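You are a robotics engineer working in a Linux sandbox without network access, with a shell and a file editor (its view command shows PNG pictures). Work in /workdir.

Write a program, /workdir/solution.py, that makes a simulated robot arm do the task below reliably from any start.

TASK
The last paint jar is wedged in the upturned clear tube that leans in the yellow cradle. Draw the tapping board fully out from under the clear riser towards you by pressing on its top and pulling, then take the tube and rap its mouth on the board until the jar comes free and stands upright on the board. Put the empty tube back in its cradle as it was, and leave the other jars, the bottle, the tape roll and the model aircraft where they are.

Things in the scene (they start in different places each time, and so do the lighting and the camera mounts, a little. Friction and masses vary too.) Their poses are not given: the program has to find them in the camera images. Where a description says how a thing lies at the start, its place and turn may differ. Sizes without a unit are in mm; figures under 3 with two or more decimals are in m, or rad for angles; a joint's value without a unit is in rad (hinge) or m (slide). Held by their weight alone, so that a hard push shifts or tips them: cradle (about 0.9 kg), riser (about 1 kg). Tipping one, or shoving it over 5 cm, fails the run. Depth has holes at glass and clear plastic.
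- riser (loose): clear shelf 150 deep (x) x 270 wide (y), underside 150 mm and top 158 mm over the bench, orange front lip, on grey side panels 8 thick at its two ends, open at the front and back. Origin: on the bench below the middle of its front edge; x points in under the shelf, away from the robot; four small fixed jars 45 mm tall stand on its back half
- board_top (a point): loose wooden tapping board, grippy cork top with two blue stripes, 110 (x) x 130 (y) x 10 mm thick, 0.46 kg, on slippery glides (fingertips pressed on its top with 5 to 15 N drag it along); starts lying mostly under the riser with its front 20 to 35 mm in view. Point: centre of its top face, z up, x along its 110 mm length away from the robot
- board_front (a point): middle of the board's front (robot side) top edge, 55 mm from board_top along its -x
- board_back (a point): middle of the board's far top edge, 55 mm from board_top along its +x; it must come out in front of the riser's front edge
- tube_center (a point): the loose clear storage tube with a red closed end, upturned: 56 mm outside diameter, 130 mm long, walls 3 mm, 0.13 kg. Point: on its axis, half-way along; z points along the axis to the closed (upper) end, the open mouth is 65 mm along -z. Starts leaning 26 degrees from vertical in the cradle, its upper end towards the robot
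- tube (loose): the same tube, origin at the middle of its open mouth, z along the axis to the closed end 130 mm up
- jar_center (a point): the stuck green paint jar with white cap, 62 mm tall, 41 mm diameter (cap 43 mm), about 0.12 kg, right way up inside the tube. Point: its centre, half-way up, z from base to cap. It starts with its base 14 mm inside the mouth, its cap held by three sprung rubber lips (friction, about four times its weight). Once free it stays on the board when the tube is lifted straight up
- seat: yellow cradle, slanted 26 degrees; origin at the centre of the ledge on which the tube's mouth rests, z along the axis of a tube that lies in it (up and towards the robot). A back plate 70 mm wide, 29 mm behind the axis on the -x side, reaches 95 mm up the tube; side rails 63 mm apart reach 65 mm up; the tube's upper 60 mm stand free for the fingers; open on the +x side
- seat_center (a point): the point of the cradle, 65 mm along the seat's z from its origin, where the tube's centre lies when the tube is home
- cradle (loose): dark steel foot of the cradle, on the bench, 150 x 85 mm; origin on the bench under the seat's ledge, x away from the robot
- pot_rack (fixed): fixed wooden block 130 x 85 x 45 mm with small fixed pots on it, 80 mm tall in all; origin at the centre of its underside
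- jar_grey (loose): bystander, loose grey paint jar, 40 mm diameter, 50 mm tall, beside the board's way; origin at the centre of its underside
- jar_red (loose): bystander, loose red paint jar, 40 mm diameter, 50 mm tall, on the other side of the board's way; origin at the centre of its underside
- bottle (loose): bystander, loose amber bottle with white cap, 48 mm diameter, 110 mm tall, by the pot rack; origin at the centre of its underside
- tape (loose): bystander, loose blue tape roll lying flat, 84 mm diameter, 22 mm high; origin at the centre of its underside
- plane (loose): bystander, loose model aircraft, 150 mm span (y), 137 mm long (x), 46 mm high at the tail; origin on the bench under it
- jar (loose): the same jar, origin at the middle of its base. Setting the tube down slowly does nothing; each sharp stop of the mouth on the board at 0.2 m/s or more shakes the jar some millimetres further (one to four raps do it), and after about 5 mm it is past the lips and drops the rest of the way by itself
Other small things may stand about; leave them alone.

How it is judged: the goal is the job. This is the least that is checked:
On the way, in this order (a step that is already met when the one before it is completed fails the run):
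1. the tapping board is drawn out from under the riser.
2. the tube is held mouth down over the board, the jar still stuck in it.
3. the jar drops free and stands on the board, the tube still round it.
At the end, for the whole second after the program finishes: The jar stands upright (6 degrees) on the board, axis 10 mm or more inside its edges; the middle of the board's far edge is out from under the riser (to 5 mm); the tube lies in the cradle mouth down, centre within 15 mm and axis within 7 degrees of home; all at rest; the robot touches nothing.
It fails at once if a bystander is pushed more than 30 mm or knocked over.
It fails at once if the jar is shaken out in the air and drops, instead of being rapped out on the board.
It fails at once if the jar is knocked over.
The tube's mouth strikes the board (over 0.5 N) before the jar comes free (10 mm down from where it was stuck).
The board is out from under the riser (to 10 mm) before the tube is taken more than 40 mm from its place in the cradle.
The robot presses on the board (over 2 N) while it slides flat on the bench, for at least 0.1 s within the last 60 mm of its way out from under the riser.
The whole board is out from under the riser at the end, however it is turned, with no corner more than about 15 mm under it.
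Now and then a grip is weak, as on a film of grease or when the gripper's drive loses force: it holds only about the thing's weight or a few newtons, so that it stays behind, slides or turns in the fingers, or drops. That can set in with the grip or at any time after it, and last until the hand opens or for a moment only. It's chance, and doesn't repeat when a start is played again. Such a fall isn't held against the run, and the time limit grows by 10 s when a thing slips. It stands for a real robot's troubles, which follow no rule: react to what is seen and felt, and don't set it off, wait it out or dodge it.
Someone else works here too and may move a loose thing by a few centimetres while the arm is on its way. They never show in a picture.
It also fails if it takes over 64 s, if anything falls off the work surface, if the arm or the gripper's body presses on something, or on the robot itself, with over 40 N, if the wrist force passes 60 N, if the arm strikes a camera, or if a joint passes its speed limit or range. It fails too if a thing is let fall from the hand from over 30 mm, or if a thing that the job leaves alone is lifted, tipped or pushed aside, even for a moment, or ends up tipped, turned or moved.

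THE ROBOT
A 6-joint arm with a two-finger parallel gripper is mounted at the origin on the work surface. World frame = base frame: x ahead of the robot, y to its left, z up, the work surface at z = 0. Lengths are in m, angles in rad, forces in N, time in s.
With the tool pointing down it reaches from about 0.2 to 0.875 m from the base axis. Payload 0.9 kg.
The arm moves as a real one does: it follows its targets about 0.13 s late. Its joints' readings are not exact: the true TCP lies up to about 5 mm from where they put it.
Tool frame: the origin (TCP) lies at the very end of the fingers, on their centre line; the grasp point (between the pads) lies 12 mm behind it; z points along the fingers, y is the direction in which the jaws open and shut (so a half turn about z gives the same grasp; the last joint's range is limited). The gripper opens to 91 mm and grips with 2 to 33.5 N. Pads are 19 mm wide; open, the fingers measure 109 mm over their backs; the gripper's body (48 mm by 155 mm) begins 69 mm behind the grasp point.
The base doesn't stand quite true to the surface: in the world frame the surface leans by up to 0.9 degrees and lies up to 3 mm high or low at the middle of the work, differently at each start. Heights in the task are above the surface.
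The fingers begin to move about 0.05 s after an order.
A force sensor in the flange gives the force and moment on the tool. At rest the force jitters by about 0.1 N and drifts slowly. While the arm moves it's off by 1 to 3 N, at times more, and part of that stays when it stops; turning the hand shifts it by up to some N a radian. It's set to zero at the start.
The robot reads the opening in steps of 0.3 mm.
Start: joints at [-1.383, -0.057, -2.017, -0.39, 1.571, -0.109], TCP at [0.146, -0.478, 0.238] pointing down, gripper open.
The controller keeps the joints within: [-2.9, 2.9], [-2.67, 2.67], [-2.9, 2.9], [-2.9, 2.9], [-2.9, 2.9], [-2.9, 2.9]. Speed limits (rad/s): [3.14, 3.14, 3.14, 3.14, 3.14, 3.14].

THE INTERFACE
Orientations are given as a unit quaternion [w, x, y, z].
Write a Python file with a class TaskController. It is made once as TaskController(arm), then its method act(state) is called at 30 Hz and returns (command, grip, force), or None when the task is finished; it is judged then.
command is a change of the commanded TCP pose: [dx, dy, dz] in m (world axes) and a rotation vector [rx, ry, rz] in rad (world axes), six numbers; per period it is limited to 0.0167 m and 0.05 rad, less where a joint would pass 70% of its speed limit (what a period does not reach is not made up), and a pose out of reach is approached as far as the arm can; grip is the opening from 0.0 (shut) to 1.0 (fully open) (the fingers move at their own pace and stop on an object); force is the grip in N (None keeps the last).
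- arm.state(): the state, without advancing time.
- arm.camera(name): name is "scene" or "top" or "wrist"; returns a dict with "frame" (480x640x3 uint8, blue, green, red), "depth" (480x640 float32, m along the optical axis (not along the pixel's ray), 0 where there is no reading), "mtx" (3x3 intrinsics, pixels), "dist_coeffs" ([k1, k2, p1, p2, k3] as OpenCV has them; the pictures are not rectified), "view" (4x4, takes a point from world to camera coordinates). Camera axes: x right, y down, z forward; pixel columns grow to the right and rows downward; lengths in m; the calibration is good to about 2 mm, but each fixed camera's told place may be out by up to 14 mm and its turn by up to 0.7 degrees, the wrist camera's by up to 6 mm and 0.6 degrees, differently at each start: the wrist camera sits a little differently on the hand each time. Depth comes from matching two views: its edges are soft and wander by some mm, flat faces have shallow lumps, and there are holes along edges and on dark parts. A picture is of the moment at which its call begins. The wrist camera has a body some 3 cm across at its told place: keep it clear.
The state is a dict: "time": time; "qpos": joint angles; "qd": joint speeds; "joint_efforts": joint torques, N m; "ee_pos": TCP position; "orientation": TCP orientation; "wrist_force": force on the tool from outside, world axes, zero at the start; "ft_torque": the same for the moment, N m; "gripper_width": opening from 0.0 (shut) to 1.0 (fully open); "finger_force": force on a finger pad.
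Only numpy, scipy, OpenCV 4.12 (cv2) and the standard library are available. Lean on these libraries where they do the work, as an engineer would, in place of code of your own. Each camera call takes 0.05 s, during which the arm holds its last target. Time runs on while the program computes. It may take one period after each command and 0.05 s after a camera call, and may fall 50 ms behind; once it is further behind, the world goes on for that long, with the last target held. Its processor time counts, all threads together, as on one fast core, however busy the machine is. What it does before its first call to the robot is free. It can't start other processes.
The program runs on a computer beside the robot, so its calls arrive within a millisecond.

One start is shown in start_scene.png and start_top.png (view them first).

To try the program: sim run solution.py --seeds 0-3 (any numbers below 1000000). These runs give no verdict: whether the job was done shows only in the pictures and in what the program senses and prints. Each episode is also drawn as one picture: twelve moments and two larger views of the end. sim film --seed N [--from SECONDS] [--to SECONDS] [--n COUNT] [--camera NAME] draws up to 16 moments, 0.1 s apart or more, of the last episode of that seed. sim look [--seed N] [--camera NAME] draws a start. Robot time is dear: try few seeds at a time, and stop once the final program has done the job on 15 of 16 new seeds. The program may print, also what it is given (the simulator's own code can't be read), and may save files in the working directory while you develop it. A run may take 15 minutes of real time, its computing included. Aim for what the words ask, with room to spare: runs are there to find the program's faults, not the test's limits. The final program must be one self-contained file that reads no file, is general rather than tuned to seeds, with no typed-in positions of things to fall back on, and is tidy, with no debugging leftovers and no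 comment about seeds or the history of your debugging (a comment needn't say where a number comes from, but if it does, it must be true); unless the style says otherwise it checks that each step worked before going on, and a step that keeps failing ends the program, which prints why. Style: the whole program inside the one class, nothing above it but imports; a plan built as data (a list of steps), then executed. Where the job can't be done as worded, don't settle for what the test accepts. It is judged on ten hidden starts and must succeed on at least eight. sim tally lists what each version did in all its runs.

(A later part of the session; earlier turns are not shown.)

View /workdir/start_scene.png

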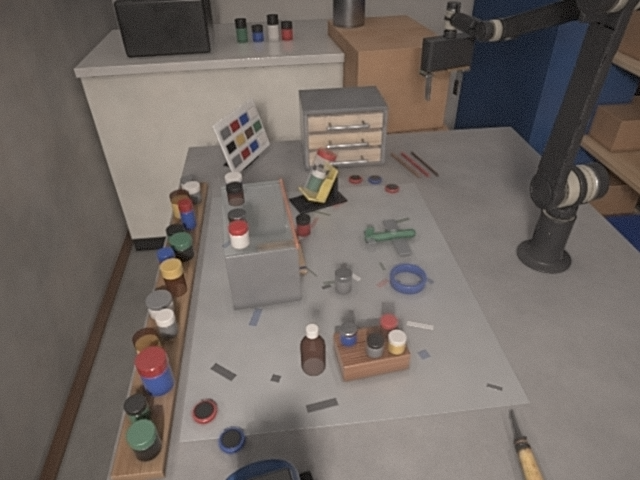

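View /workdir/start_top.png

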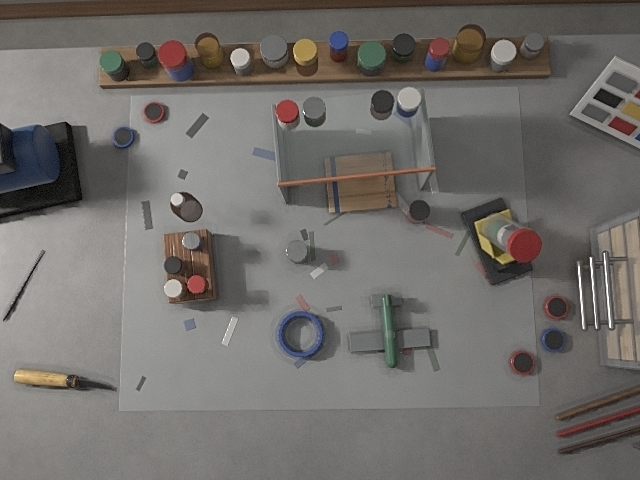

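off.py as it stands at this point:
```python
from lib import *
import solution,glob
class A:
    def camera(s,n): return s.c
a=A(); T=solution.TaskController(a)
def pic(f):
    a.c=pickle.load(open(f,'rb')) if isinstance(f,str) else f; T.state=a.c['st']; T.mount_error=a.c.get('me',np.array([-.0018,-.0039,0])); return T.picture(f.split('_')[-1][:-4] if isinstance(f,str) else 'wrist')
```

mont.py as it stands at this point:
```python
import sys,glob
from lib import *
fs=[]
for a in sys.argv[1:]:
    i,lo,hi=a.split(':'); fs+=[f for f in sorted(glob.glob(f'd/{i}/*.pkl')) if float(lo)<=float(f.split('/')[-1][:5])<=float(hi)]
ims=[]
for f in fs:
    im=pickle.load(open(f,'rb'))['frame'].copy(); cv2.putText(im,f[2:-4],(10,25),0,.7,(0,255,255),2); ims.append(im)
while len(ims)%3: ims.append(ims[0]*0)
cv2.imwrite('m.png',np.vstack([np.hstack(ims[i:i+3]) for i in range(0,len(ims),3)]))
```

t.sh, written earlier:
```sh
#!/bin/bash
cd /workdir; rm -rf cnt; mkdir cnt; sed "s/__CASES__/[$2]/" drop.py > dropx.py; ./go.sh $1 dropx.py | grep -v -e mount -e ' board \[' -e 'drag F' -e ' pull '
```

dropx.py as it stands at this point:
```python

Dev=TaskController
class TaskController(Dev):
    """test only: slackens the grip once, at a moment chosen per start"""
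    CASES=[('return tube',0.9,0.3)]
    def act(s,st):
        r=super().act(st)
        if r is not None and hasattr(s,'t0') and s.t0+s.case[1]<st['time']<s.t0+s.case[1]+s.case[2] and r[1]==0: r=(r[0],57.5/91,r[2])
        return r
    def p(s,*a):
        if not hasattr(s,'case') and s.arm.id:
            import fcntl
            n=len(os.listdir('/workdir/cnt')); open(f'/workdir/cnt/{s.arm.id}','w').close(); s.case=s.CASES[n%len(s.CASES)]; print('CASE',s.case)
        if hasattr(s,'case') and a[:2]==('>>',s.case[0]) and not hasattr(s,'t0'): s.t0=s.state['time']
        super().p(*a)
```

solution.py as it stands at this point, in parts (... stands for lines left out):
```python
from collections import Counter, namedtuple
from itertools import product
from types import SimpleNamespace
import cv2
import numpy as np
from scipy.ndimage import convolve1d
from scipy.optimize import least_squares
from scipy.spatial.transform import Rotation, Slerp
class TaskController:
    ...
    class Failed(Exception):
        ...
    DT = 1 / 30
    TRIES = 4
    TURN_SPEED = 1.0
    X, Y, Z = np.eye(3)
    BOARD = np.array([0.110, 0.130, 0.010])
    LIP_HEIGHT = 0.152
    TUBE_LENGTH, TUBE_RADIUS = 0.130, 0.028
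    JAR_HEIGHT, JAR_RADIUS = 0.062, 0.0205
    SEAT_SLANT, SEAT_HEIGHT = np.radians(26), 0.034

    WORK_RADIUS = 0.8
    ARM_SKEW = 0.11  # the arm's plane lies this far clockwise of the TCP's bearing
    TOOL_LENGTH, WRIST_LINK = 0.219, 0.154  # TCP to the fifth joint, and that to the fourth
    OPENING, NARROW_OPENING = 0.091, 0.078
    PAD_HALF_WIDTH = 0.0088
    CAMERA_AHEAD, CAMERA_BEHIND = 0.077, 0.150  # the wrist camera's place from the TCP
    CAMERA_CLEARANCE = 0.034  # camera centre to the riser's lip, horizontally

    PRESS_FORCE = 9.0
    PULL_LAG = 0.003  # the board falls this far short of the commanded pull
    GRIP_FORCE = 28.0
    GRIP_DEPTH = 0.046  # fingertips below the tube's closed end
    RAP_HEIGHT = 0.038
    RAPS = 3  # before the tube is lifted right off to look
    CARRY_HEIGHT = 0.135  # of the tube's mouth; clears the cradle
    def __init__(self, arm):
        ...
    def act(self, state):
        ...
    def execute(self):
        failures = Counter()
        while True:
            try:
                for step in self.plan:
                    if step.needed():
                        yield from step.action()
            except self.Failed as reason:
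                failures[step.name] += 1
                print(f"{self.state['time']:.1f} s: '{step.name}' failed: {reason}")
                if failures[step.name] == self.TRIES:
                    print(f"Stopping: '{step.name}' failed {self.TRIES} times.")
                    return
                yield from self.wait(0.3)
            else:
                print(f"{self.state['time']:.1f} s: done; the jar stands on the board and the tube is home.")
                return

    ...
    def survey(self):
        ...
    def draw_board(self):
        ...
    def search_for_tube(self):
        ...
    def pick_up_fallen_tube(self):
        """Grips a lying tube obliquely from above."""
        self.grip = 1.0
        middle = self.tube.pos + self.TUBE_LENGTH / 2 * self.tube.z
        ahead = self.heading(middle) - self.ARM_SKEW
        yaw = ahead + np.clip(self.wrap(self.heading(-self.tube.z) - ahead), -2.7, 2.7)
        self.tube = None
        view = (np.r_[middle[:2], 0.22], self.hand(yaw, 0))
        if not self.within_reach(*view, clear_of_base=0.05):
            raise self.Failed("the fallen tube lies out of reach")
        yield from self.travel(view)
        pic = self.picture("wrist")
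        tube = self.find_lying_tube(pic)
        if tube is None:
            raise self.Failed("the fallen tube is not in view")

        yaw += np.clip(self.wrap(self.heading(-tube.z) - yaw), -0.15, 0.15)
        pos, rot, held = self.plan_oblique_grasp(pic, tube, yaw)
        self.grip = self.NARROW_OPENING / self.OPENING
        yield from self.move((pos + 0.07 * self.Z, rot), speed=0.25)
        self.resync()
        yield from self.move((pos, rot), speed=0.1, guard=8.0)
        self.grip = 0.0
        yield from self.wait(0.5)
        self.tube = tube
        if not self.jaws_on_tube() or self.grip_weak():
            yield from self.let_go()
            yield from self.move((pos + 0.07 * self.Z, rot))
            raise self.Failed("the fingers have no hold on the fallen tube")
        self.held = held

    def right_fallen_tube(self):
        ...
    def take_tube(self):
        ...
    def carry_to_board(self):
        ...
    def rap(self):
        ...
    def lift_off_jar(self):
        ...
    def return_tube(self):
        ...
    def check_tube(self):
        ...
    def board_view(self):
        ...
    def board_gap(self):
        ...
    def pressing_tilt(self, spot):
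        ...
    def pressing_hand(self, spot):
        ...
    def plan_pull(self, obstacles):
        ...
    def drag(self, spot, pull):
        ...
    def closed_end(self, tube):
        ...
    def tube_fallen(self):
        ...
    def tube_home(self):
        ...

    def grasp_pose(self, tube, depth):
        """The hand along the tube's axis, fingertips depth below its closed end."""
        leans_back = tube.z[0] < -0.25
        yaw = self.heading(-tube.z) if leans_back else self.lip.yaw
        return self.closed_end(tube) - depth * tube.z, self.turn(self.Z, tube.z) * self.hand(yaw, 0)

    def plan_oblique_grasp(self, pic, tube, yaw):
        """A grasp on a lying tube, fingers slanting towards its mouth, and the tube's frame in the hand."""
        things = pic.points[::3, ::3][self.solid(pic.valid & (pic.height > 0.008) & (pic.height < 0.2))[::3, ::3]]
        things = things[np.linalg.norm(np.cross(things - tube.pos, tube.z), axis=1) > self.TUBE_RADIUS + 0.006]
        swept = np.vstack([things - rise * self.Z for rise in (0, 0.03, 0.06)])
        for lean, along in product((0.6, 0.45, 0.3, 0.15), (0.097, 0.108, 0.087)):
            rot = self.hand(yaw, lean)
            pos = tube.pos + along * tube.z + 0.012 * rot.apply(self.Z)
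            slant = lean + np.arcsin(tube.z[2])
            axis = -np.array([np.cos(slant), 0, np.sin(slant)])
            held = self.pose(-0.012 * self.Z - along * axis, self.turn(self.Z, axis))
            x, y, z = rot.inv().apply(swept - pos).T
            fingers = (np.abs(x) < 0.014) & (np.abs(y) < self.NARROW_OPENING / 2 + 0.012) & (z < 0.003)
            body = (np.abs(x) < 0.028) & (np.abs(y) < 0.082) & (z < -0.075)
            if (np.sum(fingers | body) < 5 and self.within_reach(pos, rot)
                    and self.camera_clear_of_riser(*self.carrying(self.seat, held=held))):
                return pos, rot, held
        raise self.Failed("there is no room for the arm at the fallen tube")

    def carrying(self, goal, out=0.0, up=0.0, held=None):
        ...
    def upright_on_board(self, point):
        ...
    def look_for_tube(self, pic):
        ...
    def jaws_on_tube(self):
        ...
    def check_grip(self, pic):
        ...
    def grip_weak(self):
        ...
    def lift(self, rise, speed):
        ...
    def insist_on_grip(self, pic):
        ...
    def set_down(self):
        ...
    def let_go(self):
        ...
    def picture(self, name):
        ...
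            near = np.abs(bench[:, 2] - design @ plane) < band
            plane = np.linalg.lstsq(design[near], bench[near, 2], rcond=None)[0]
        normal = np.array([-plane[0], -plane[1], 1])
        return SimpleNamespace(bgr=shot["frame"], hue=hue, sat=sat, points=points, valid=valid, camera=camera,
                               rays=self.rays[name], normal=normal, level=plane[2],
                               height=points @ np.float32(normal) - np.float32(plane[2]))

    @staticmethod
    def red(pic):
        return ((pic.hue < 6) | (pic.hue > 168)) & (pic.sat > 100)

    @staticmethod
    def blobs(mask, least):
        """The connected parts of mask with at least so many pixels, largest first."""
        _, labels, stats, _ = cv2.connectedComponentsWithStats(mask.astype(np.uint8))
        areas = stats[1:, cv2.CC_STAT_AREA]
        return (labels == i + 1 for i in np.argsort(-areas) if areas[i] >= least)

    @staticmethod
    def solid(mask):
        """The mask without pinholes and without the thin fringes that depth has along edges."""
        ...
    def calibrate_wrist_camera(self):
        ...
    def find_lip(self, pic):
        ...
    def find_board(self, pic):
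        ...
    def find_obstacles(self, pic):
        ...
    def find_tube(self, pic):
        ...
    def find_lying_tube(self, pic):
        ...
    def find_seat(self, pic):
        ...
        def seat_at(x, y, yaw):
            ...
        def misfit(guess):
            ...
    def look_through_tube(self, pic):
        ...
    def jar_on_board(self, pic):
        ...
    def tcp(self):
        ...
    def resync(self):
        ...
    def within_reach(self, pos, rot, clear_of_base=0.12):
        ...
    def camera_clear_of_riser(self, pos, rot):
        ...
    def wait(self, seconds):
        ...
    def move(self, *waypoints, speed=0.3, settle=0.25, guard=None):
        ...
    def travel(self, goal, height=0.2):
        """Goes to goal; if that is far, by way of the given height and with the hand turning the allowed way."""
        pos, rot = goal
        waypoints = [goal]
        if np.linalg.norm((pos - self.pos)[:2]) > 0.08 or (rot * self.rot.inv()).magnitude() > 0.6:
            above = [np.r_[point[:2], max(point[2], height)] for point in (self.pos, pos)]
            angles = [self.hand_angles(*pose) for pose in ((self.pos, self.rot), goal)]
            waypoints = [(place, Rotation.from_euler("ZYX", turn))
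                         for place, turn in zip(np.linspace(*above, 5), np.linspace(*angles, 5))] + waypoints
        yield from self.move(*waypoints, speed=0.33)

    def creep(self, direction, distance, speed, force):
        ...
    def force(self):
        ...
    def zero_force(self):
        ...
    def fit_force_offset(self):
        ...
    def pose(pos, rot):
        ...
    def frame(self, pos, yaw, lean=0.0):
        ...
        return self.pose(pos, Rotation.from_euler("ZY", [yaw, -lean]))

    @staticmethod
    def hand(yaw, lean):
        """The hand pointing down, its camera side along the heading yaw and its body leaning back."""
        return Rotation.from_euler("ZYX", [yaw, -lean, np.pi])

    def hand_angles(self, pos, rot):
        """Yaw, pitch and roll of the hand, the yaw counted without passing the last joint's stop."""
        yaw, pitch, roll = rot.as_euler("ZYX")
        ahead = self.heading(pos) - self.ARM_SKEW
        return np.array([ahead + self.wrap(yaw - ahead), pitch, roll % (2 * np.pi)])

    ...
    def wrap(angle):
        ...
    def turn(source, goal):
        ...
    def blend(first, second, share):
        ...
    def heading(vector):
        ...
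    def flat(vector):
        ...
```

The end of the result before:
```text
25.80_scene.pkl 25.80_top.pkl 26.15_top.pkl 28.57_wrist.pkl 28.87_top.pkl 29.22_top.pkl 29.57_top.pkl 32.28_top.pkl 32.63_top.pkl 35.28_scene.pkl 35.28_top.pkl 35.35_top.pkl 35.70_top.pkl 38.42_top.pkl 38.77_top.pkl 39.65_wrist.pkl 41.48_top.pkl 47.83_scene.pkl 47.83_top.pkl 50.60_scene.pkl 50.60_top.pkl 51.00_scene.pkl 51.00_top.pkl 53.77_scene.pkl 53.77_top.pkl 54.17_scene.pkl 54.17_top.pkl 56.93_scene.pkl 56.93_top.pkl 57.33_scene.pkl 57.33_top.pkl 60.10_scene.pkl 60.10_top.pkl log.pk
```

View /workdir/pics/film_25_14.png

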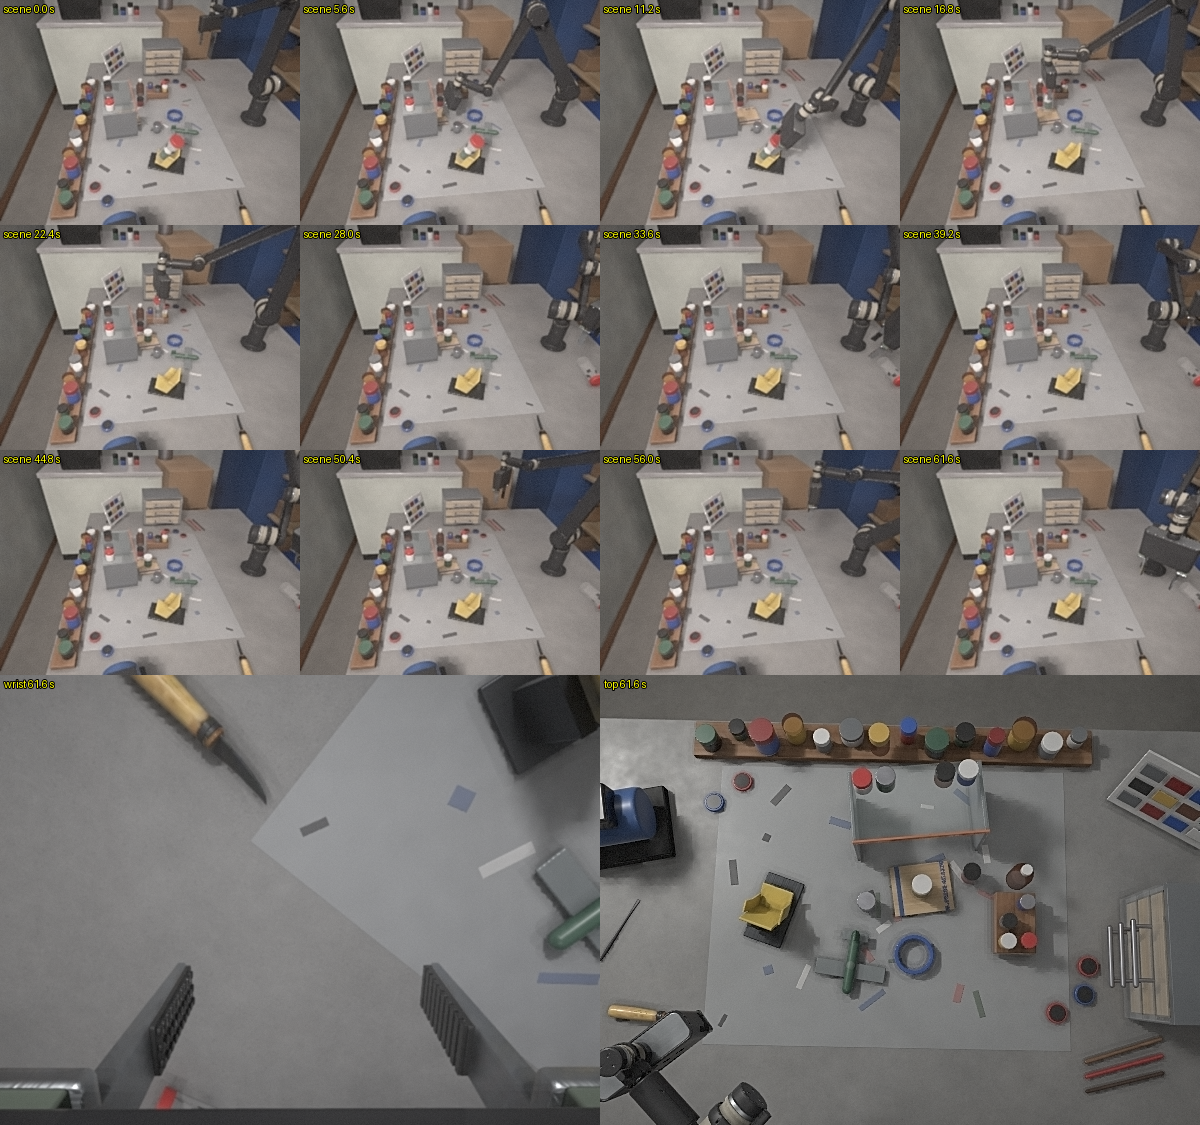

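```bash
cd /workdir; python3 -c "
from off import *
for f in ('25.80_scene','28.57_wrist','35.28_scene','39.65_wrist'):
  P=pic(f'd/71627/{f}.pkl'); t=T.find_lying_tube(P); print(f,t and (t.pos,t.z))
log=pickle.load(open('d/71627/log.pk','rb'))
for l in log[::6]:
    if 27.5<l['time']<35: print(round(l['time'],2),l['qpos'].round(2),(l['ee_pos']*1000).round(0),((l['ee_pos']-l['cp'])*1000).round(0),l['F'].round(1),round(l['gripper_width']*91,1),round(l['finger_force'],1))
"; python3 mont.py 71627:28.5:28.6 71627:39.6:39.7
```

View /workdir/m.png

```text
25.80_scene (array([0.0174, 0.1642, 0.0129]), array([0.1344, 0.9909, 0.0087]))
28.57_wrist (array([-0.0506,  0.1594,  0.0246]), array([0.0546, 0.9985, 0.0085]))
35.28_scene (array([-0.0824,  0.1526,  0.0117]), array([0.3495, 0.9369, 0.0076]))
39.65_wrist (array([-0.0575,  0.1613,  0.0252]), array([-0.0752,  0.9972,  0.0052]))
27.7 [ 1.04 -0.77 -2.46 -0.12  1.57  1.86] [ 88. 258. 228.] [18.  9.  3.] [3.  0.5 0.5] 91.0 0.0
27.9 [ 1.1  -0.84 -2.49 -0.08  1.57  2.12] [ 65. 247. 226.] [18.  9.  3.] [ 1.8  1.5 -0.6] 91.0 0.0
28.1 [ 1.17 -0.91 -2.51 -0.03  1.57  2.38] [ 43. 236. 223.] [14.  7.  2.] [ 2.2 -1.2  0.4] 91.0 0.0
28.3 [ 1.21 -0.95 -2.52 -0.01  1.57  2.55] [ 27. 230. 222.] [1. 2. 2.] [ 2.3 -0.4 -0.3] 91.0 0.0
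28.5 [ 1.22 -0.95 -2.52 -0.    1.57  2.57] [ 26. 229. 221.] [0. 0. 1.] [ 2.6  0.1 -0.1] 91.0 0.0
28.75 [ 1.22 -0.95 -2.52 -0.    1.57  2.57] [ 27. 229. 220.] [ 4. -1.  7.] [ 0.7 -0.4  0.2] 83.9 0.0
28.95 [ 1.28 -0.87 -2.52 -0.02  1.54  2.65] [ 19. 231. 206.] [16. -4. 29.] [-0.4 -1.3  0.7] 78.2 0.0
29.15 [ 1.41 -0.65 -2.51 -0.05  1.51  2.82] [ -3. 237. 164.] [16. -6. 31.] [ 0.6 -1.3  0.8] 78.2 0.0
29.35 [ 1.44 -0.4  -2.48 -0.08  1.49  2.9 ] [ -6. 240. 121.] [34. -8. 27.] [-0.7  0.7 -0.2] 78.2 0.0
29.55 [ 1.42 -0.22 -2.45 -0.09  1.48  2.9 ] [  3. 240.  90.] [47. -9.  4.] [ 1.3 -1.3 -0.3] 78.2 0.0
29.75 [ 1.41 -0.19 -2.44 -0.1   1.48  2.9 ] [  5. 242.  85.] [49. -8. -1.] [ 0.3 -0.9  0.1] 78.2 0.0
29.95 [ 1.41 -0.19 -2.44 -0.1   1.47  2.9 ] [  5. 243.  85.] [1. 0. 1.] [ 0.1 -0.2 -0.4] 78.2 0.0
30.15 [ 1.41 -0.18 -2.44 -0.11  1.47  2.9 ] [  6. 245.  83.] [10.  1. 11.] [0.3 0.4 0.1] 78.2 0.0
30.35 [ 1.41 -0.14 -2.46 -0.17  1.47  2.9 ] [  5. 244.  68.] [21. -2. 13.] [ 0.1  1.  -0.9] 78.2 0.0
30.55 [ 1.41 -0.1  -2.48 -0.23  1.47  2.9 ] [  5. 243.  52.] [33. -4. 13.] [ 0.4 -0.  -0.6] 78.2 0.1
30.75 [ 1.41 -0.08 -2.48 -0.28  1.46  2.89] [ 10. 252.  48.] [35.  5.  4.] [ 3.2  4.  -1.4] 77.8 9.4
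30.95 [ 1.4  -0.09 -2.49 -0.25  1.47  2.88] [  9. 241.  47.] [ 23.  -4. -12.] [ -3.1   5.6 -23.3] 78.2 0.0
31.15 [ 1.37 -0.14 -2.48 -0.2   1.45  2.84] [ 20. 240.  62.] [ 23.  -4. -12.] [ -4.5   4.6 -23.1] 78.2 0.0
31.35 [ 1.33 -0.18 -2.46 -0.14  1.44  2.8 ] [ 32. 238.  78.] [27. -4. -7.] [ -4.3   5.  -24.2] 78.2 0.0
31.55 [ 1.31 -0.2  -2.45 -0.11  1.44  2.78] [ 37. 238.  85.] [32. -4. -0.] [ -3.5   5.7 -23.5] 78.2 0.0
31.75 [ 1.31 -0.2  -2.45 -0.11  1.44  2.78] [ 37. 238.  86.] [32. -4.  0.] [ -3.3   5.6 -23.2] 78.2 0.0
31.95 [ 1.31 -0.2  -2.45 -0.11  1.44  2.78] [ 37. 238.  86.] [32. -4.  0.] [ -3.3   5.7 -23.3] 78.2 0.0
32.15 [ 1.31 -0.2  -2.45 -0.11  1.44  2.78] [ 37. 238.  86.] [32. -4. -2.] [ 0.1 -0.1  0.1] 78.5 0.0
32.35 [ 1.31 -0.23 -2.44 -0.07  1.44  2.78] [ 37. 237.  95.] [ 32.  -5. -34.] [ 0.1 -0.3 -1.3] 90.7 0.0
32.55 [ 1.31 -0.32 -2.35  0.11  1.44  2.78] [ 37. 239. 146.] [ 30.  -5. -42.] [-0.4  1.  -0.2] 91.0 0.0
32.75 [ 1.31 -0.39 -2.26  0.24  1.41  2.73] [ 44. 242. 194.] [ 18.  -8. -10.] [-1.7  1.1 -0.1] 91.0 0.0
32.95 [ 1.3  -0.42 -2.26  0.2   1.35  2.55] [ 63. 249. 207.] [ 14. -10.  -2.] [ 0.7 -0.7  0.5] 91.0 0.0
33.15 [ 1.28 -0.46 -2.29  0.11  1.28  2.33] [ 85. 258. 211.] [ 14. -10.  -2.] [-1.2 -0.4 -0.6] 91.0 0.0
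33.35 [ 1.24 -0.49 -2.33 -0.    1.25  2.09] [108. 267. 216.] [ 14. -10.  -1.] [-1.3 -0.6 -0.8] 91.0 0.0
33.55 [ 1.18 -0.51 -2.36 -0.12  1.24  1.82] [131. 276. 221.] [ 14. -10.  -1.] [-1.8  0.   0.2] 91.0 0.0
33.75 [ 1.11 -0.52 -2.38 -0.24  1.26  1.54] [154. 284. 225.] [ 14. -10.  -1.] [-1.1 -0.1 -0.8] 91.0 0.0
33.95 [ 1.03 -0.5  -2.39 -0.33  1.31  1.26] [176. 292. 229.] [ 14. -10.  -2.] [-0.8 -0.1 -0.6] 91.0 0.0
34.15 [ 0.95 -0.47 -2.37 -0.39  1.37  0.98] [199. 301. 233.] [ 13. -11.  -2.] [-0.6  1.2 -0.1] 91.0 0.0
34.35 [ 0.88 -0.42 -2.33 -0.42  1.44  0.72] [222. 309. 237.] [ 14. -11.  -2.] [-2.5 -0.4 -0. ] 91.0 0.0
34.55 [ 0.82 -0.36 -2.27 -0.41  1.49  0.47] [246. 318. 242.] [ 14. -11.  -2.] [-2.3 -1.5  0.6] 91.0 0.0
34.75 [ 0.78 -0.29 -2.2  -0.37  1.53  0.23] [268. 327. 247.] [ 15. -11.  -2.] [-0.9 -1.7  1. ] 91.0 0.0
34.95 [ 0.75 -0.23 -2.13 -0.33  1.55  0.05] [288. 333. 251.] [28. -7.  1.] [-1.9 -0.1 -0.2] 91.0 0.0
```

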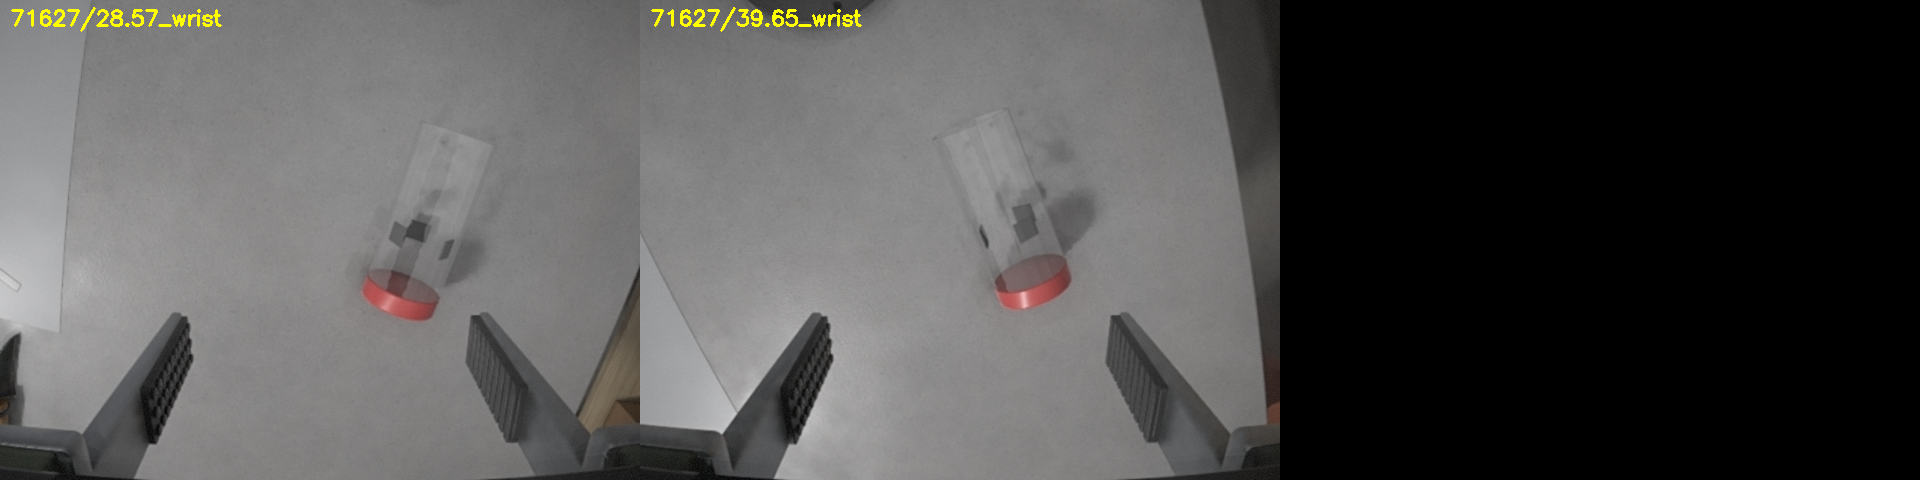

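```bash
cd /workdir; cat > edit7.py <<'E'
exec(open('ed.py').read())
rep('''        ahead = self.heading(middle) - self.ARM_SKEW
        yaw = ahead + np.clip(self.wrap(self.heading(-self.tube.z) - ahead), -2.7, 2.7)
        self.tube = None
        view = (np.r_[middle[:2], 0.22], self.hand(yaw, 0))
''','''        view = (np.r_[middle[:2], 0.22], self.hand(self.allowed_yaw(middle, self.heading(-self.tube.z)), 0))
        self.tube = None
''')
rep('''        yaw += np.clip(self.wrap(self.heading(-tube.z) - yaw), -0.15, 0.15)
        pos, rot, held = self.plan_oblique_grasp(pic, tube, yaw)
        self.grip = self.NARROW_OPENING / self.OPENING
        yield from self.move((pos + 0.07 * self.Z, rot), speed=0.25)
        self.resync()
''','''        pos, rot, held = self.plan_oblique_grasp(pic, tube)
        yield from self.travel((pos + 0.07 * self.Z, rot))
        self.resync()
        if np.linalg.norm(self.pos - pos - 0.07 * self.Z) > 0.01:
            raise self.Failed("the arm cannot get over the fallen tube")
''')
rep("def plan_oblique_grasp(self, pic, tube, yaw)","def plan_oblique_grasp(self, pic, tube)")
rep('''        for lean, along in product(''','''        yaw = self.allowed_yaw(self.closed_end(tube), self.heading(-tube.z))
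        for lean, along in product(''')
rep("self.NARROW_OPENING / 2 + 0.012","self.OPENING / 2 + 0.011")
rep("OPENING, NARROW_OPENING = 0.091, 0.078","OPENING = 0.091")
rep("    ARM_SKEW = 0.11  # the arm's plane lies this far clockwise of the TCP's bearing\n","    WRIST_OFFSET = 0.0545  # of the hand from the plane of the arm\n")
fn('hand_angles','''
    def allowed_yaw(self, pos, yaw, limit=2.7):
        """The hand's yaw at pos, counted from the plane of the arm and kept within limit of it."""
        ahead = self.heading(pos) - np.arcsin(min(self.WRIST_OFFSET / np.hypot(*pos[:2]), 1))
        return ahead + np.clip((yaw - ahead + np.pi) % (2 * np.pi) - np.pi, -limit, limit)

    def hand_angles(self, pos, rot):
        """Yaw, pitch and roll of the hand, such that interpolating them never passes the last joint's stop."""
        yaw, pitch, roll = rot.as_euler("ZYX")
        return np.array([self.allowed_yaw(pos, yaw, np.pi), pitch, roll % (2 * np.pi)])
''')
rep('''    @staticmethod
    def wrap(angle):
        return (angle + np.pi) % (2 * np.pi) - np.pi

''','')
rep('''                yield from self.wait(0.3)
            else:''','''                yield from self.wait(0.3)
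                self.resync()
            else:''')
save()
E
python3 edit7.py; cat solution.py; awk 'length>120' solution.py; ./t.sh 14 "('return tube',0.9,0.3)" | tail -22
```

```text
from collections import Counter, namedtuple
from itertools import product
from types import SimpleNamespace

import cv2
import numpy as np
from scipy.ndimage import convolve1d
from scipy.optimize import least_squares
from scipy.spatial.transform import Rotation, Slerp


class TaskController:
    """Draws the board out, raps the jar out of the tube onto it and puts the tube back.

    The plan is a list of steps. A step is a generator of TCP targets, one per control
    period, that checks its own result and raises Failed if it did not work. After a failure
    the plan is gone through again, leaving out the steps that are no longer needed.
    Lengths are in m, angles in rad, forces in N.
    """

    class Failed(Exception):
        """A step did not work; the message says why."""

    Step = namedtuple("Step", "name action needed")

    DT = 1 / 30
    TRIES = 4
    TURN_SPEED = 1.0
    X, Y, Z = np.eye(3)

    BOARD = np.array([0.110, 0.130, 0.010])
    LIP_HEIGHT = 0.152
    TUBE_LENGTH, TUBE_RADIUS = 0.130, 0.028
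    JAR_HEIGHT, JAR_RADIUS = 0.062, 0.0205
    SEAT_SLANT, SEAT_HEIGHT = np.radians(26), 0.034

    WORK_RADIUS = 0.8
    WRIST_OFFSET = 0.0545  # of the hand from the plane of the arm
    TOOL_LENGTH, WRIST_LINK = 0.219, 0.154  # TCP to the fifth joint, and that to the fourth
    OPENING = 0.091
    PAD_HALF_WIDTH = 0.0088
    CAMERA_AHEAD, CAMERA_BEHIND = 0.077, 0.150  # the wrist camera's place from the TCP
    CAMERA_CLEARANCE = 0.034  # camera centre to the riser's lip, horizontally

    PRESS_FORCE = 9.0
    PULL_LAG = 0.003  # the board falls this far short of the commanded pull
    GRIP_FORCE = 28.0
    GRIP_DEPTH = 0.046  # fingertips below the tube's closed end
    RAP_HEIGHT = 0.038
    RAPS = 3  # before the tube is lifted right off to look
    CARRY_HEIGHT = 0.135  # of the tube's mouth; clears the cradle

    def __init__(self, arm):
        self.arm = arm
        self.state = None
        self.pos = self.rot = None  # commanded TCP pose
        self.grip = 1.0
        self.rays = {}
        self.mount_error = np.zeros(3)
        self.force_log = []
        self.force_offset = np.zeros(3)
        self.force_zero = np.zeros(3)

        self.lip = self.board = self.seat = self.tube = None  # frames as last seen
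        self.held = None  # the tube's frame in the tool frame while it is gripped
        self.rest = None  # the frame in which the held tube can be set down again
        self.board_out = False
        self.over_board = False
        self.rapped = False
        self.jar_free = False

        self.plan = [
            self.Step("survey", self.survey, lambda: self.seat is None),
            self.Step("draw board", self.draw_board, lambda: not self.board_out),
            self.Step("search for tube", self.search_for_tube, lambda: self.tube is None),
            self.Step("pick up fallen tube", self.pick_up_fallen_tube, lambda: self.tube_fallen() and not self.held),
            self.Step("right fallen tube", self.right_fallen_tube, self.tube_fallen),
            self.Step("take tube", self.take_tube, lambda: not (self.held or self.jar_free and self.tube_home())),
            self.Step("carry to board", self.carry_to_board, lambda: not (self.over_board or self.jar_free)),
            self.Step("rap", self.rap, lambda: not self.jar_free),
            self.Step("lift off jar", self.lift_off_jar, lambda: self.over_board),
            self.Step("return tube", self.return_tube, lambda: self.held is not None),
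            self.Step("check tube", self.check_tube, lambda: True),
        ]
        self.targets = self.execute()

    def act(self, state):
        self.state = state
        if self.pos is None:
            self.resync()
        target = next(self.targets, None)
        if target is None:
            return None
        pos, rot = target
        command = np.r_[pos - self.pos, (rot * self.rot.inv()).as_rotvec()]
        self.pos, self.rot = pos, rot
        return command, self.grip, self.GRIP_FORCE

    def execute(self):
        failures = Counter()
        while True:
            try:
                for step in self.plan:
                    if step.needed():
                        yield from step.action()
            except self.Failed as reason:
                failures[step.name] += 1
                print(f"{self.state['time']:.1f} s: '{step.name}' failed: {reason}")
                if failures[step.name] == self.TRIES:
                    print(f"Stopping: '{step.name}' failed {self.TRIES} times.")
                    return
                yield from self.wait(0.3)
                self.resync()
            else:
                print(f"{self.state['time']:.1f} s: done; the jar stands on the board and the tube is home.")
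                return

    # ------------------------------------------------------------------ steps

    def survey(self):
        """Calibrates the wrist camera on the fingers and finds the riser and the tube from above."""
        self.calibrate_wrist_camera()
        top = self.picture("top")
        self.lip = self.find_lip(top)
        self.look_for_tube(top)
        self.seat = self.frame(self.tube.pos, self.heading(-self.tube.z), self.SEAT_SLANT)

        view = self.board_view()
        start, end = np.arctan2(self.pos[1], self.pos[0]), np.arctan2(view[0][1], view[0][0])
        bearing, reach = (start + end) / 2, np.hypot(*self.pos[:2])
        halfway = np.array([reach * np.cos(bearing), reach * np.sin(bearing), 0.27])
        yield from self.move((halfway, self.hand(bearing, 0.1)), view, speed=0.42)

    def draw_board(self):
        """Presses the shut fingertips on the board's front strip and pulls it clear of the riser."""
        self.grip = 1.0
        view = self.board_view()
        if np.linalg.norm((view[0] - self.pos)[:2]) < 0.15:
            yield from self.move(view)
        else:
            yield from self.travel(view)
        pic = self.picture("wrist")
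        self.lip = self.find_lip(pic)
        self.board = self.find_board(pic)
        obstacles = self.find_obstacles(pic)

        self.grip = 0.0
        for _ in range(3):
            aimed = self.board
            spot = aimed.pos - (self.BOARD[0] / 2 - 0.015) * aimed.x
            yield from self.move((spot + 0.018 * self.Z, self.pressing_hand(spot)), speed=0.25)
            self.board = self.find_board(self.picture("wrist"))
            if np.linalg.norm(self.board.pos - aimed.pos) < 0.006:
                break
        else:
            raise self.Failed("the board does not stay put")

        self.fit_force_offset()
        touching = yield from self.creep(-self.Z, 0.032, 0.025, 3.0)
        self.board = self.find_board(self.picture("wrist"))
        if not touching or np.linalg.norm(self.board.pos - aimed.pos) > 0.01:
            raise self.Failed("the fingertips did not land on the board")
        yield from self.drag(spot, self.plan_pull(obstacles))

        yield from self.move((self.pos + 0.04 * self.Z, self.rot),
                             (self.lip.pos - 0.11 * self.lip.x + 0.17 * self.Z, self.hand(self.lip.yaw, 0.3)))
        pic = self.picture("wrist")
        self.lip = self.find_lip(pic)
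        self.board = self.find_board(pic)
        self.board_out = self.board_gap() > 0.002
        if not self.board_out:
            raise self.Failed("the board is still partly under the riser")

    def search_for_tube(self):
        """Swings the arm out of the fixed cameras' view and finds the dropped tube, standing or lying."""
        self.grip = 1.0
        for side in np.copysign(1.0, self.pos[1]) * np.array([1, -1]):
            yield from self.travel((np.array([0.26, 0.34 * side, 0.25]), self.hand(0.7 * side, 0)))
            for name in ("top", "scene"):
                pic = self.picture(name)
                self.tube = self.find_tube(pic) or self.find_lying_tube(pic)
                if self.tube:
                    return
        raise self.Failed("the tube is nowhere to be seen")

    def pick_up_fallen_tube(self):
        """Grips a lying tube obliquely from above."""
        self.grip = 1.0
        middle = self.tube.pos + self.TUBE_LENGTH / 2 * self.tube.z
        view = (np.r_[middle[:2], 0.22], self.hand(self.allowed_yaw(middle, self.heading(-self.tube.z)), 0))
        self.tube = None
        if not self.within_reach(*view, clear_of_base=0.05):
            raise self.Failed("the fallen tube lies out of reach")
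        yield from self.travel(view)
        pic = self.picture("wrist")
        tube = self.find_lying_tube(pic)
        if tube is None:
            raise self.Failed("the fallen tube is not in view")

        pos, rot, held = self.plan_oblique_grasp(pic, tube)
        yield from self.travel((pos + 0.07 * self.Z, rot))
        self.resync()
        if np.linalg.norm(self.pos - pos - 0.07 * self.Z) > 0.01:
            raise self.Failed("the arm cannot get over the fallen tube")
        yield from self.move((pos, rot), speed=0.1, guard=8.0)
        self.grip = 0.0
        yield from self.wait(0.5)
        self.tube = tube
        if not self.jaws_on_tube() or self.grip_weak():
            yield from self.let_go()
            yield from self.move((pos + 0.07 * self.Z, rot))
            raise self.Failed("the fingers have no hold on the fallen tube")
        self.held = held

    def right_fallen_tube(self):
        """Lays the obliquely held tube in the cradle, from where it can be taken as usual."""
        yield from self.travel(self.carrying(self.seat, out=0.02, up=0.12), height=0.25)
        self.resync()
        yield from self.move(self.carrying(self.seat, out=0.008, up=0.07),
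                             self.carrying(self.seat, out=0.004, up=0.004), speed=0.12, guard=8.0)
        self.tube, self.over_board = self.seat, False
        yield from self.let_go()
        yield from self.move((self.pos + 0.09 * self.Z, self.rot))

    def take_tube(self):
        """Grips the tube's upper end along its axis, wherever it leans or stands, and raises it a little."""
        self.grip = 1.0
        yield from self.travel(self.grasp_pose(self.tube, -0.075))
        self.look_for_tube(self.picture("wrist"))
        for _ in range(3):
            aimed = self.tube
            yield from self.move(self.grasp_pose(aimed, -0.018))
            self.look_for_tube(self.picture("wrist"))
            if np.linalg.norm(self.closed_end(self.tube) - self.closed_end(aimed)) < 0.005:
                break
        else:
            raise self.Failed("the tube does not stay put")
        if abs(np.arccos(self.tube.z[2]) - self.SEAT_SLANT) < 0.06 and not self.rapped:
            self.seat = self.frame(self.tube.pos, self.heading(-self.tube.z), self.SEAT_SLANT)
        offset = self.board.rot.inv().apply(self.tube.pos - self.board.pos)
        self.over_board = bool(np.all(np.abs(offset) < [0.035, 0.045, 0.006]))

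        self.resync()
        yield from self.move(self.grasp_pose(self.tube, self.GRIP_DEPTH), speed=0.14, guard=10.0)
        self.grip = 0.0
        yield from self.wait(0.55)
        self.check_grip(self.picture("wrist"))
        self.rest = self.tube
        yield from self.lift(0.02, 0.1)
        yield from self.insist_on_grip(self.picture("wrist"))

    def carry_to_board(self):
        """Brings the tube upright over the middle of the board."""
        yield from self.lift(max(self.CARRY_HEIGHT - self.tube.pos[2], 0), 0.25)
        yield from self.insist_on_grip(self.picture("wrist"))
        self.rest = None
        view = self.frame(self.board.pos - 0.045 * self.board.x + 0.085 * self.Z, self.lip.yaw)
        pos, rot = self.carrying(view)
        away = self.pos + 0.4 * np.r_[(pos - self.pos)[:2], 0]
        yield from self.move((away, self.blend(self.rot, rot, 0.7)), (pos, rot))
        pic = self.picture("wrist")
        self.check_grip(pic)
        self.board = self.find_board(pic)
        if self.board_gap() < -0.004:
            self.board_out = False
            yield from self.return_tube()
            raise self.Failed("the board has been pushed back under the riser")
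        self.resync()
        yield from self.move(self.carrying(self.upright_on_board(self.board.pos), up=self.RAP_HEIGHT), speed=0.2)
        self.check_grip(self.picture("wrist"))
        self.over_board = True

    def rap(self):
        """Raps the mouth on the board until the jar seems to stay behind when the tube is raised."""
        self.rest = self.upright_on_board(self.tube.pos)
        for count in range(self.RAPS + 1):
            yield from self.move(self.carrying(self.rest, up=self.RAP_HEIGHT), speed=0.1)
            pic = self.picture("wrist")
            yield from self.insist_on_grip(pic)
            jar = self.look_through_tube(pic)
            if jar == "missing" and self.rapped:
                raise self.Failed("the tube is empty, but the jar is not on the board")
            if count == self.RAPS or (jar == "free" and count):
                return
            self.resync()
            landing, rot = self.carrying(self.rest, up=-0.001)
            # The arm lags, so the target dives below the board and is back as the mouth lands.
            for height in (0.024, 0.009, -0.006, -0.021, -0.015, 0.0):
                yield landing + height * self.Z, rot
            self.rapped = True
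            yield from self.wait(0.5)
            yield from self.insist_on_grip(self.picture("wrist"))

    def lift_off_jar(self):
        """Raises the tube straight up and checks that the jar stands on the board."""
        jar_top = self.board.pos[2] + self.JAR_HEIGHT
        yield from self.lift(jar_top + 0.028 - self.tube.pos[2], 0.12)
        self.check_grip(self.picture("wrist"))
        if self.tube.pos[2] < jar_top + 0.01:
            yield from self.set_down()
            raise self.Failed("the tube did not come clear of the jar")
        self.over_board, self.rest = False, None
        yield from self.move((self.pos - 0.06 * self.board.x + 0.02 * self.Z, self.rot), settle=0.15)
        pic = self.picture("wrist")
        self.jar_free = self.jar_on_board(pic)
        self.check_grip(pic)
        if not self.jar_free:
            raise self.Failed("no jar stands on the board")

    def return_tube(self):
        """Finds the cradle afresh, slides the tube down into it and lets go."""
        view = self.frame(self.seat.pos - 0.08 * self.flat(self.seat.x), self.seat.yaw)
        view.pos[2] = self.CARRY_HEIGHT + 0.015
        pos, rot = self.carrying(view)
        rise = self.pos + max(self.CARRY_HEIGHT - 0.03 - self.tube.pos[2], 0) * self.Z
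        high = np.r_[self.pos[:2] + 0.3 * (pos - self.pos)[:2], pos[2]]
        yield from self.move((rise, self.rot), (high, self.blend(self.rot, rot, 0.3)), (pos, rot))
        for attempt in range(4):
            pic = self.picture("wrist")
            self.check_grip(pic)
            aimed, self.seat = self.seat, self.find_seat(pic)
            if attempt and np.linalg.norm(self.seat.pos - aimed.pos) < 0.005:
                break
< truncated lines 324-562 >
...board(self, pic):
        """The frame of the board's top, from its front edge and its two sides."""
        cork = (pic.hue > 6) & (pic.hue < 26) & (pic.sat > 45)
        for blob in self.blobs(self.solid(pic.valid & (np.abs(pic.height - self.BOARD[2]) < 0.004)), 2000):
            points = pic.points[self.solid(blob & cork)]
            if len(points) < 1500:
                continue
            angle = np.radians(cv2.minAreaRect(1000 * points[:, :2])[2])
            yaw = self.lip.yaw + (angle - self.lip.yaw + np.pi / 4) % (np.pi / 2) - np.pi / 4
            rot = self.turn(self.Z, pic.normal) * Rotation.from_euler("z", yaw)
            local = points @ rot.as_matrix()
            low, high = np.percentile(local, [0.2, 99.8], axis=0)
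            if abs(high[1] - low[1] - self.BOARD[1]) < 0.012:
                centre = [low[0] + self.BOARD[0] / 2, (low[1] + high[1]) / 2, np.median(local[:, 2])]
                return self.pose(rot.apply(centre), rot)
        raise self.Failed("the board is not in view")

    def find_obstacles(self, pic):
        """Points of the things that stand on the bench around the board."""
        points = pic.points[::3, ::3][self.solid(pic.valid & (pic.height > 0.007) & (pic.height < 0.09))[::3, ::3]]
        local = self.board.rot.inv().apply(points - self.board.pos)
        return points[np.any(np.abs(local[:, :2]) > self.BOARD[:2] / 2 + 0.006, axis=1)]

    def find_tube(self, pic):
        """The tube's frame, origin at the mouth, from the flat face of its red end; None if not seen."""
        for blob in self.blobs(pic.valid & self.red(pic) & (pic.height > 0.105), 300):
            face = pic.points[blob].astype(float)
            face = face[::1 + len(face) // 6000]
            for _ in range(6):
                mean = face.mean(axis=0)
                axes = np.linalg.eigh(np.cov(face.T))[1].T
                gap = np.abs((face - mean) @ axes[0])
                face = face[gap < 3 * np.median(gap)]
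            disc = np.float32(1000 * (face - mean) @ axes[1:].T)
            spread = np.linalg.norm(disc, axis=1)
            centre, radius = cv2.minEnclosingCircle(disc[spread < np.percentile(spread, 99)])
            if (abs(radius / 1000 - self.TUBE_RADIUS) < 0.004 and abs(axes[0, 2]) > 0.6
                    and np.hypot(*mean[:2]) < self.WORK_RADIUS):
                axis = axes[0] * np.sign(axes[0] @ (pic.camera[:3, 3] - mean))
                end = mean + np.array(centre) @ axes[1:] / 1000
                return self.pose(end - self.TUBE_LENGTH * axis, self.turn(self.Z, axis))
        return None

    def find_lying_tube(self, pic):
        """A lying tube's frame, from the hole it leaves in the depth and its red end, which may be propped up."""
        red = self.solid(self.red(pic) & pic.valid & (pic.height < 0.11))
        outline = (self.solid(~pic.valid) | red).astype(np.uint8)
        eye = pic.camera[:3, 3]
        for blob in self.blobs(cv2.morphologyEx(outline, cv2.MORPH_CLOSE, np.ones((7, 7))), 1000):
            if not 0.03 < red[blob].mean() < 0.4:
                continue
            propped = max(np.percentile(pic.height[blob & red], 95) - 2 * self.TUBE_RADIUS, 0)
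            rays = pic.rays[blob] @ pic.camera[:3, :3].T
            level = pic.level + self.TUBE_RADIUS + propped / 2
            points = eye + rays * ((level - eye @ pic.normal) / (rays @ pic.normal))[:, None]
            middle = points.mean(axis=0)
            axis = np.linalg.eigh(np.cov(points.T))[1][:, 2]
            axis *= np.sign((points[red[blob]].mean(axis=0) - middle) @ axis)
            length, width = np.ptp(np.percentile(points @ np.c_[axis, np.cross(self.Z, axis)], [1, 99], axis=0), axis=0)
            smear = 2 * self.TUBE_RADIUS * np.linalg.norm((middle - eye)[:2]) / (eye - middle)[2]
            if (-0.02 < length - self.TUBE_LENGTH < 0.02 + smear
                    and -0.012 < width - 2 * self.TUBE_RADIUS < 0.012 + smear / 2
                    and np.hypot(*middle[:2]) < self.WORK_RADIUS):
                rot = self.turn(self.Z, axis + propped / self.TUBE_LENGTH * self.Z)
                return self.pose(middle - self.TUBE_LENGTH / 2 * rot.apply(self.Z), rot)
        return None

    def find_seat(self, pic):
        """The seat's frame, from its ledge, back plate and flared rails fitted to the yellow points."""
        yellow = pic.valid & (pic.hue > 15) & (pic.hue < 40) & (pic.sat > 70) & (pic.height > 0.018)
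        points = pic.points[self.solid(yellow)].astype(float)
        points = points[np.linalg.norm(points - self.seat.pos, axis=1) < 0.15]
        if len(points) < 500:
            raise self.Failed("the cradle is not in view")
        points = points[::1 + len(points) // 1200]
        level = self.turn(self.Z, pic.normal)

        def seat_at(x, y, yaw):
            z = pic.level + self.SEAT_HEIGHT - pic.normal[:2] @ [x, y]
            return self.pose([x, y, z], level * Rotation.from_euler("ZY", [yaw, -self.SEAT_SLANT]))

        def misfit(guess):
            seat = seat_at(*guess)
            x, y, z = ((points - seat.pos) @ seat.rot.as_matrix()).T
            beside = np.maximum(np.abs(y) - 0.035, 0)
            rail = np.abs(y) - 0.0315 - 0.28 * np.maximum(z - 0.045, 0)
            return np.min([np.hypot(z, beside), np.hypot(x + 0.0285, beside), np.hypot(rail, np.maximum(x, 0))], axis=0)

        ledge = points[np.abs(points @ pic.normal - pic.level - self.SEAT_HEIGHT) < 0.008]
        guess = np.r_[np.median(ledge if len(ledge) else points, axis=0)[:2], self.seat.yaw]
        for scale in (0.006, 0.0015):
            guess = least_squares(misfit, guess, loss="cauchy", f_scale=scale, x_scale=[0.01, 0.01, 0.2],
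                                  max_nfev=15).x
        if np.median(misfit(guess)) > 0.002:
            raise self.Failed("the yellow shape does not fit the cradle")
        return seat_at(*guess)

    def look_through_tube(self, pic):
        """With the tube raised for a rap: whether the jar looks "stuck", "free" or "missing".

        A stuck jar's side shows at the upper of two places and the cork at the lower one.
        A free jar shows its brighter white cap at the upper place; without a jar both are cork.
        """
        eye = pic.camera[:3, 3] - self.tube.pos
        facing = eye - (eye @ self.tube.z) * self.tube.z
        facing /= np.linalg.norm(facing)
        rays = pic.rays[::2, ::2] @ pic.camera[:3, :3].T
        hits = eye + rays * ((self.JAR_RADIUS - eye @ facing) / np.minimum(rays @ facing, -1e-6))[..., None]
        level = hits @ self.tube.z
        strip = np.abs(hits @ np.cross(self.tube.z, facing)) < 0.01
        upper, lower = (np.median(pic.bgr[::2, ::2][strip & (np.abs(level - at) < 0.01)], axis=0)
                        for at in (0.042, -0.013))
        if upper[0] > 1.1 * lower[0] and upper[0] > 0.9 * upper[2]:
            return "free"
        return "missing" if upper[2] - upper[0] > max(0.85 * (lower[2] - lower[0]), 20) else "stuck"

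    def jar_on_board(self, pic):
        """Whether the jar's white cap shows at its full height over the board."""
        cap = self.solid(pic.valid & (pic.sat < 60) & (np.abs(pic.height - self.BOARD[2] - self.JAR_HEIGHT) < 0.005))
        local = self.board.rot.inv().apply(pic.points[cap] - self.board.pos)
        return np.sum(np.all(np.abs(local[:, :2]) < self.BOARD[:2] / 2, axis=1)) > 500

    # ------------------------------------------------------------------ motion and force

    def tcp(self):
        return np.array(self.state["ee_pos"]), Rotation.from_quat(self.state["orientation"], scalar_first=True)

    def resync(self):
        """At rest and free of contact: takes the measured pose as the commanded one, cancelling sag."""
        self.pos, self.rot = self.tcp()

    def within_reach(self, pos, rot, clear_of_base=0.12):
        """Whether the arm's fourth joint stays off the base and the bench and within the arm's span."""
        tool = rot.apply(self.Z)
        wrist = pos - self.TOOL_LENGTH * tool
        outward = self.flat(wrist)
        link = np.cross(tool, np.cross(self.Z, outward))
        joint = wrist - self.WRIST_LINK * link / np.linalg.norm(link)
        return clear_of_base < joint @ outward < 0.7 and joint[2] > 0.08

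    def camera_clear_of_riser(self, pos, rot):
        camera = pos + rot.apply([self.CAMERA_AHEAD, 0, -self.CAMERA_BEHIND])
        x, y, z = self.lip.rot.inv().apply(camera - self.lip.pos)
        return x < -0.03 or abs(y) > 0.175 or z > 0.195

    def wait(self, seconds):
        for _ in range(round(seconds / self.DT)):
            yield self.pos, self.rot

    def move(self, *waypoints, speed=0.3, settle=0.25, guard=None):
        """Goes smoothly through (position, rotation) waypoints; backs off if the force passes guard."""
        start = (self.pos, self.rot)
        places = np.array([pos for pos, _ in (start, *waypoints)])
        turns = Rotation.concatenate([rot for _, rot in (start, *waypoints)])
        seconds = np.maximum(np.linalg.norm(np.diff(places, axis=0), axis=1) / speed,
                             (turns[1:] * turns[:-1].inv()).magnitude() / self.TURN_SPEED)
        if seconds.sum() < 0.005:
            return
        times = np.r_[0, np.cumsum(seconds + 1e-6)]
        window = np.hanning(13)[1:-1]
        window, pad = window / window.sum(), len(window) // 2
        clock = np.clip(self.DT * np.arange(1 - pad, np.ceil(times[-1] / self.DT) + pad + 1), 0, times[-1])
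        path = np.column_stack([np.interp(clock, times, column) for column in places.T])
        path = convolve1d(path, window, axis=0, mode="nearest")
        attitudes = Slerp(times, turns)(np.clip(convolve1d(clock, window, mode="nearest"), 0, times[-1]))

        self.zero_force()
        for target in [*zip(path, attitudes)] + [waypoints[-1]] * round(settle / self.DT):
            yield target
            if self.held and not self.jaws_on_tube():
                self.grip, self.held, self.tube = 1.0, None, None
                raise self.Failed("the tube has dropped out of the hand")
            if guard and np.linalg.norm(self.force()) > guard:
                yield from self.move(start, speed=speed)
                raise self.Failed("something is in the way")
            if self.board is None:
                self.force_log.append((self.tcp()[1].as_matrix(), np.array(self.state["wrist_force"])))

    def travel(self, goal, height=0.2):
        """Goes to goal; if that is far, by way of the given height and with the hand turning the allowed way."""
        pos, rot = goal
        waypoints = [goal]
        if np.linalg.norm((pos - self.pos)[:2]) > 0.08 or (rot * self.rot.inv()).magnitude() > 0.6:
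            above = [np.r_[point[:2], max(point[2], height)] for point in (self.pos, pos)]
            angles = [self.hand_angles(*pose) for pose in ((self.pos, self.rot), goal)]
            waypoints = [(place, Rotation.from_euler("ZYX", turn))
                         for place, turn in zip(np.linspace(*above, 5), np.linspace(*angles, 5))] + waypoints
        yield from self.move(*waypoints, speed=0.33)

    def creep(self, direction, distance, speed, force):
        """Advances until pushed back with the given force; returns whether that happened."""
        self.zero_force()
        for _ in range(int(distance / (speed * self.DT))):
            yield self.pos + speed * self.DT * direction, self.rot
            if -self.force() @ direction > force:
                yield self.pos - 0.1 * speed * direction, self.rot
                return True
        return False

    def force(self):
        """The wrist force since zero_force, less the sensor's offset, which turns with the hand."""
        return self.state["wrist_force"] - self.tcp()[1].apply(self.force_offset) - self.force_zero

    def zero_force(self):
        self.force_zero = self.force_zero + self.force()

    def fit_force_offset(self):
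        """Fits the sensor's offset to the readings logged in free motion."""
        design = np.vstack([np.c_[rot, np.eye(3)] for rot, _ in self.force_log])
        readings = np.concatenate([force for _, force in self.force_log])
        prior = 0.1 * np.eye(3, 6)
        self.force_offset = np.linalg.lstsq(np.vstack([design, prior]), np.r_[readings, 0, 0, 0], rcond=None)[0][:3]

    # ------------------------------------------------------------------ geometry

    @staticmethod
    def pose(pos, rot):
        x, y, z = rot.as_matrix().T
        return SimpleNamespace(pos=np.array(pos, float), rot=rot, x=x, y=y, z=z, yaw=np.arctan2(x[1], x[0]))

    def frame(self, pos, yaw, lean=0.0):
        """A frame with x along the heading yaw and z leaning back from it."""
        return self.pose(pos, Rotation.from_euler("ZY", [yaw, -lean]))

    @staticmethod
    def hand(yaw, lean):
        """The hand pointing down, its camera side along the heading yaw and its body leaning back."""
        return Rotation.from_euler("ZYX", [yaw, -lean, np.pi])

    def allowed_yaw(self, pos, yaw, limit=2.7):
        """The hand's yaw at pos, counted from the plane of the arm and kept within limit of it."""
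        ahead = self.heading(pos) - np.arcsin(min(self.WRIST_OFFSET / np.hypot(*pos[:2]), 1))
        return ahead + np.clip((yaw - ahead + np.pi) % (2 * np.pi) - np.pi, -limit, limit)

    def hand_angles(self, pos, rot):
        """Yaw, pitch and roll of the hand, such that interpolating them never passes the last joint's stop."""
        yaw, pitch, roll = rot.as_euler("ZYX")
        return np.array([self.allowed_yaw(pos, yaw, np.pi), pitch, roll % (2 * np.pi)])

    @staticmethod
    def turn(source, goal):
        """The shortest rotation from one direction to another."""
        return Rotation.align_vectors([goal], [source])[0]

    @staticmethod
    def blend(first, second, share):
        return (second * first.inv()) ** share * first

    @staticmethod
    def heading(vector):
        return np.arctan2(vector[1], vector[0])

    @staticmethod
    def flat(vector):
        return np.r_[vector[:2], 0] / np.hypot(*vector[:2])
    28.0 s: 'pick up fallen tube' failed: the fallen tube is not in view
    28.38 >> search for tube
    32.32 lying None
    32.32 lying (array([585.8, 103.6,  18.4]), array([0.966, 0.258, 0.021]))
    32.32 >> pick up fallen tube
    36.32 lying None
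    36.3 s: 'pick up fallen tube' failed: the fallen tube is not in view
    36.67 >> search for tube
    40.57 lying None
    40.57 lying (array([585.7, 103.5,  18.3]), array([0.966, 0.257, 0.019]))
    40.57 >> pick up fallen tube
    44.57 lying None
    44.6 s: 'pick up fallen tube' failed: the fallen tube is not in view
    44.92 >> search for tube
    48.82 lying None
    48.82 lying (array([585.5, 103.4,  18.3]), array([0.966, 0.259, 0.021]))
    48.82 >> pick up fallen tube
    52.82 lying None
    52.8 s: 'pick up fallen tube' failed: the fallen tube is not in view
    Stopping: 'pick up fallen tube' failed 4 times.
seed 14 drawn, picture: /workdir/pics/film_26_14.png
1 run
```

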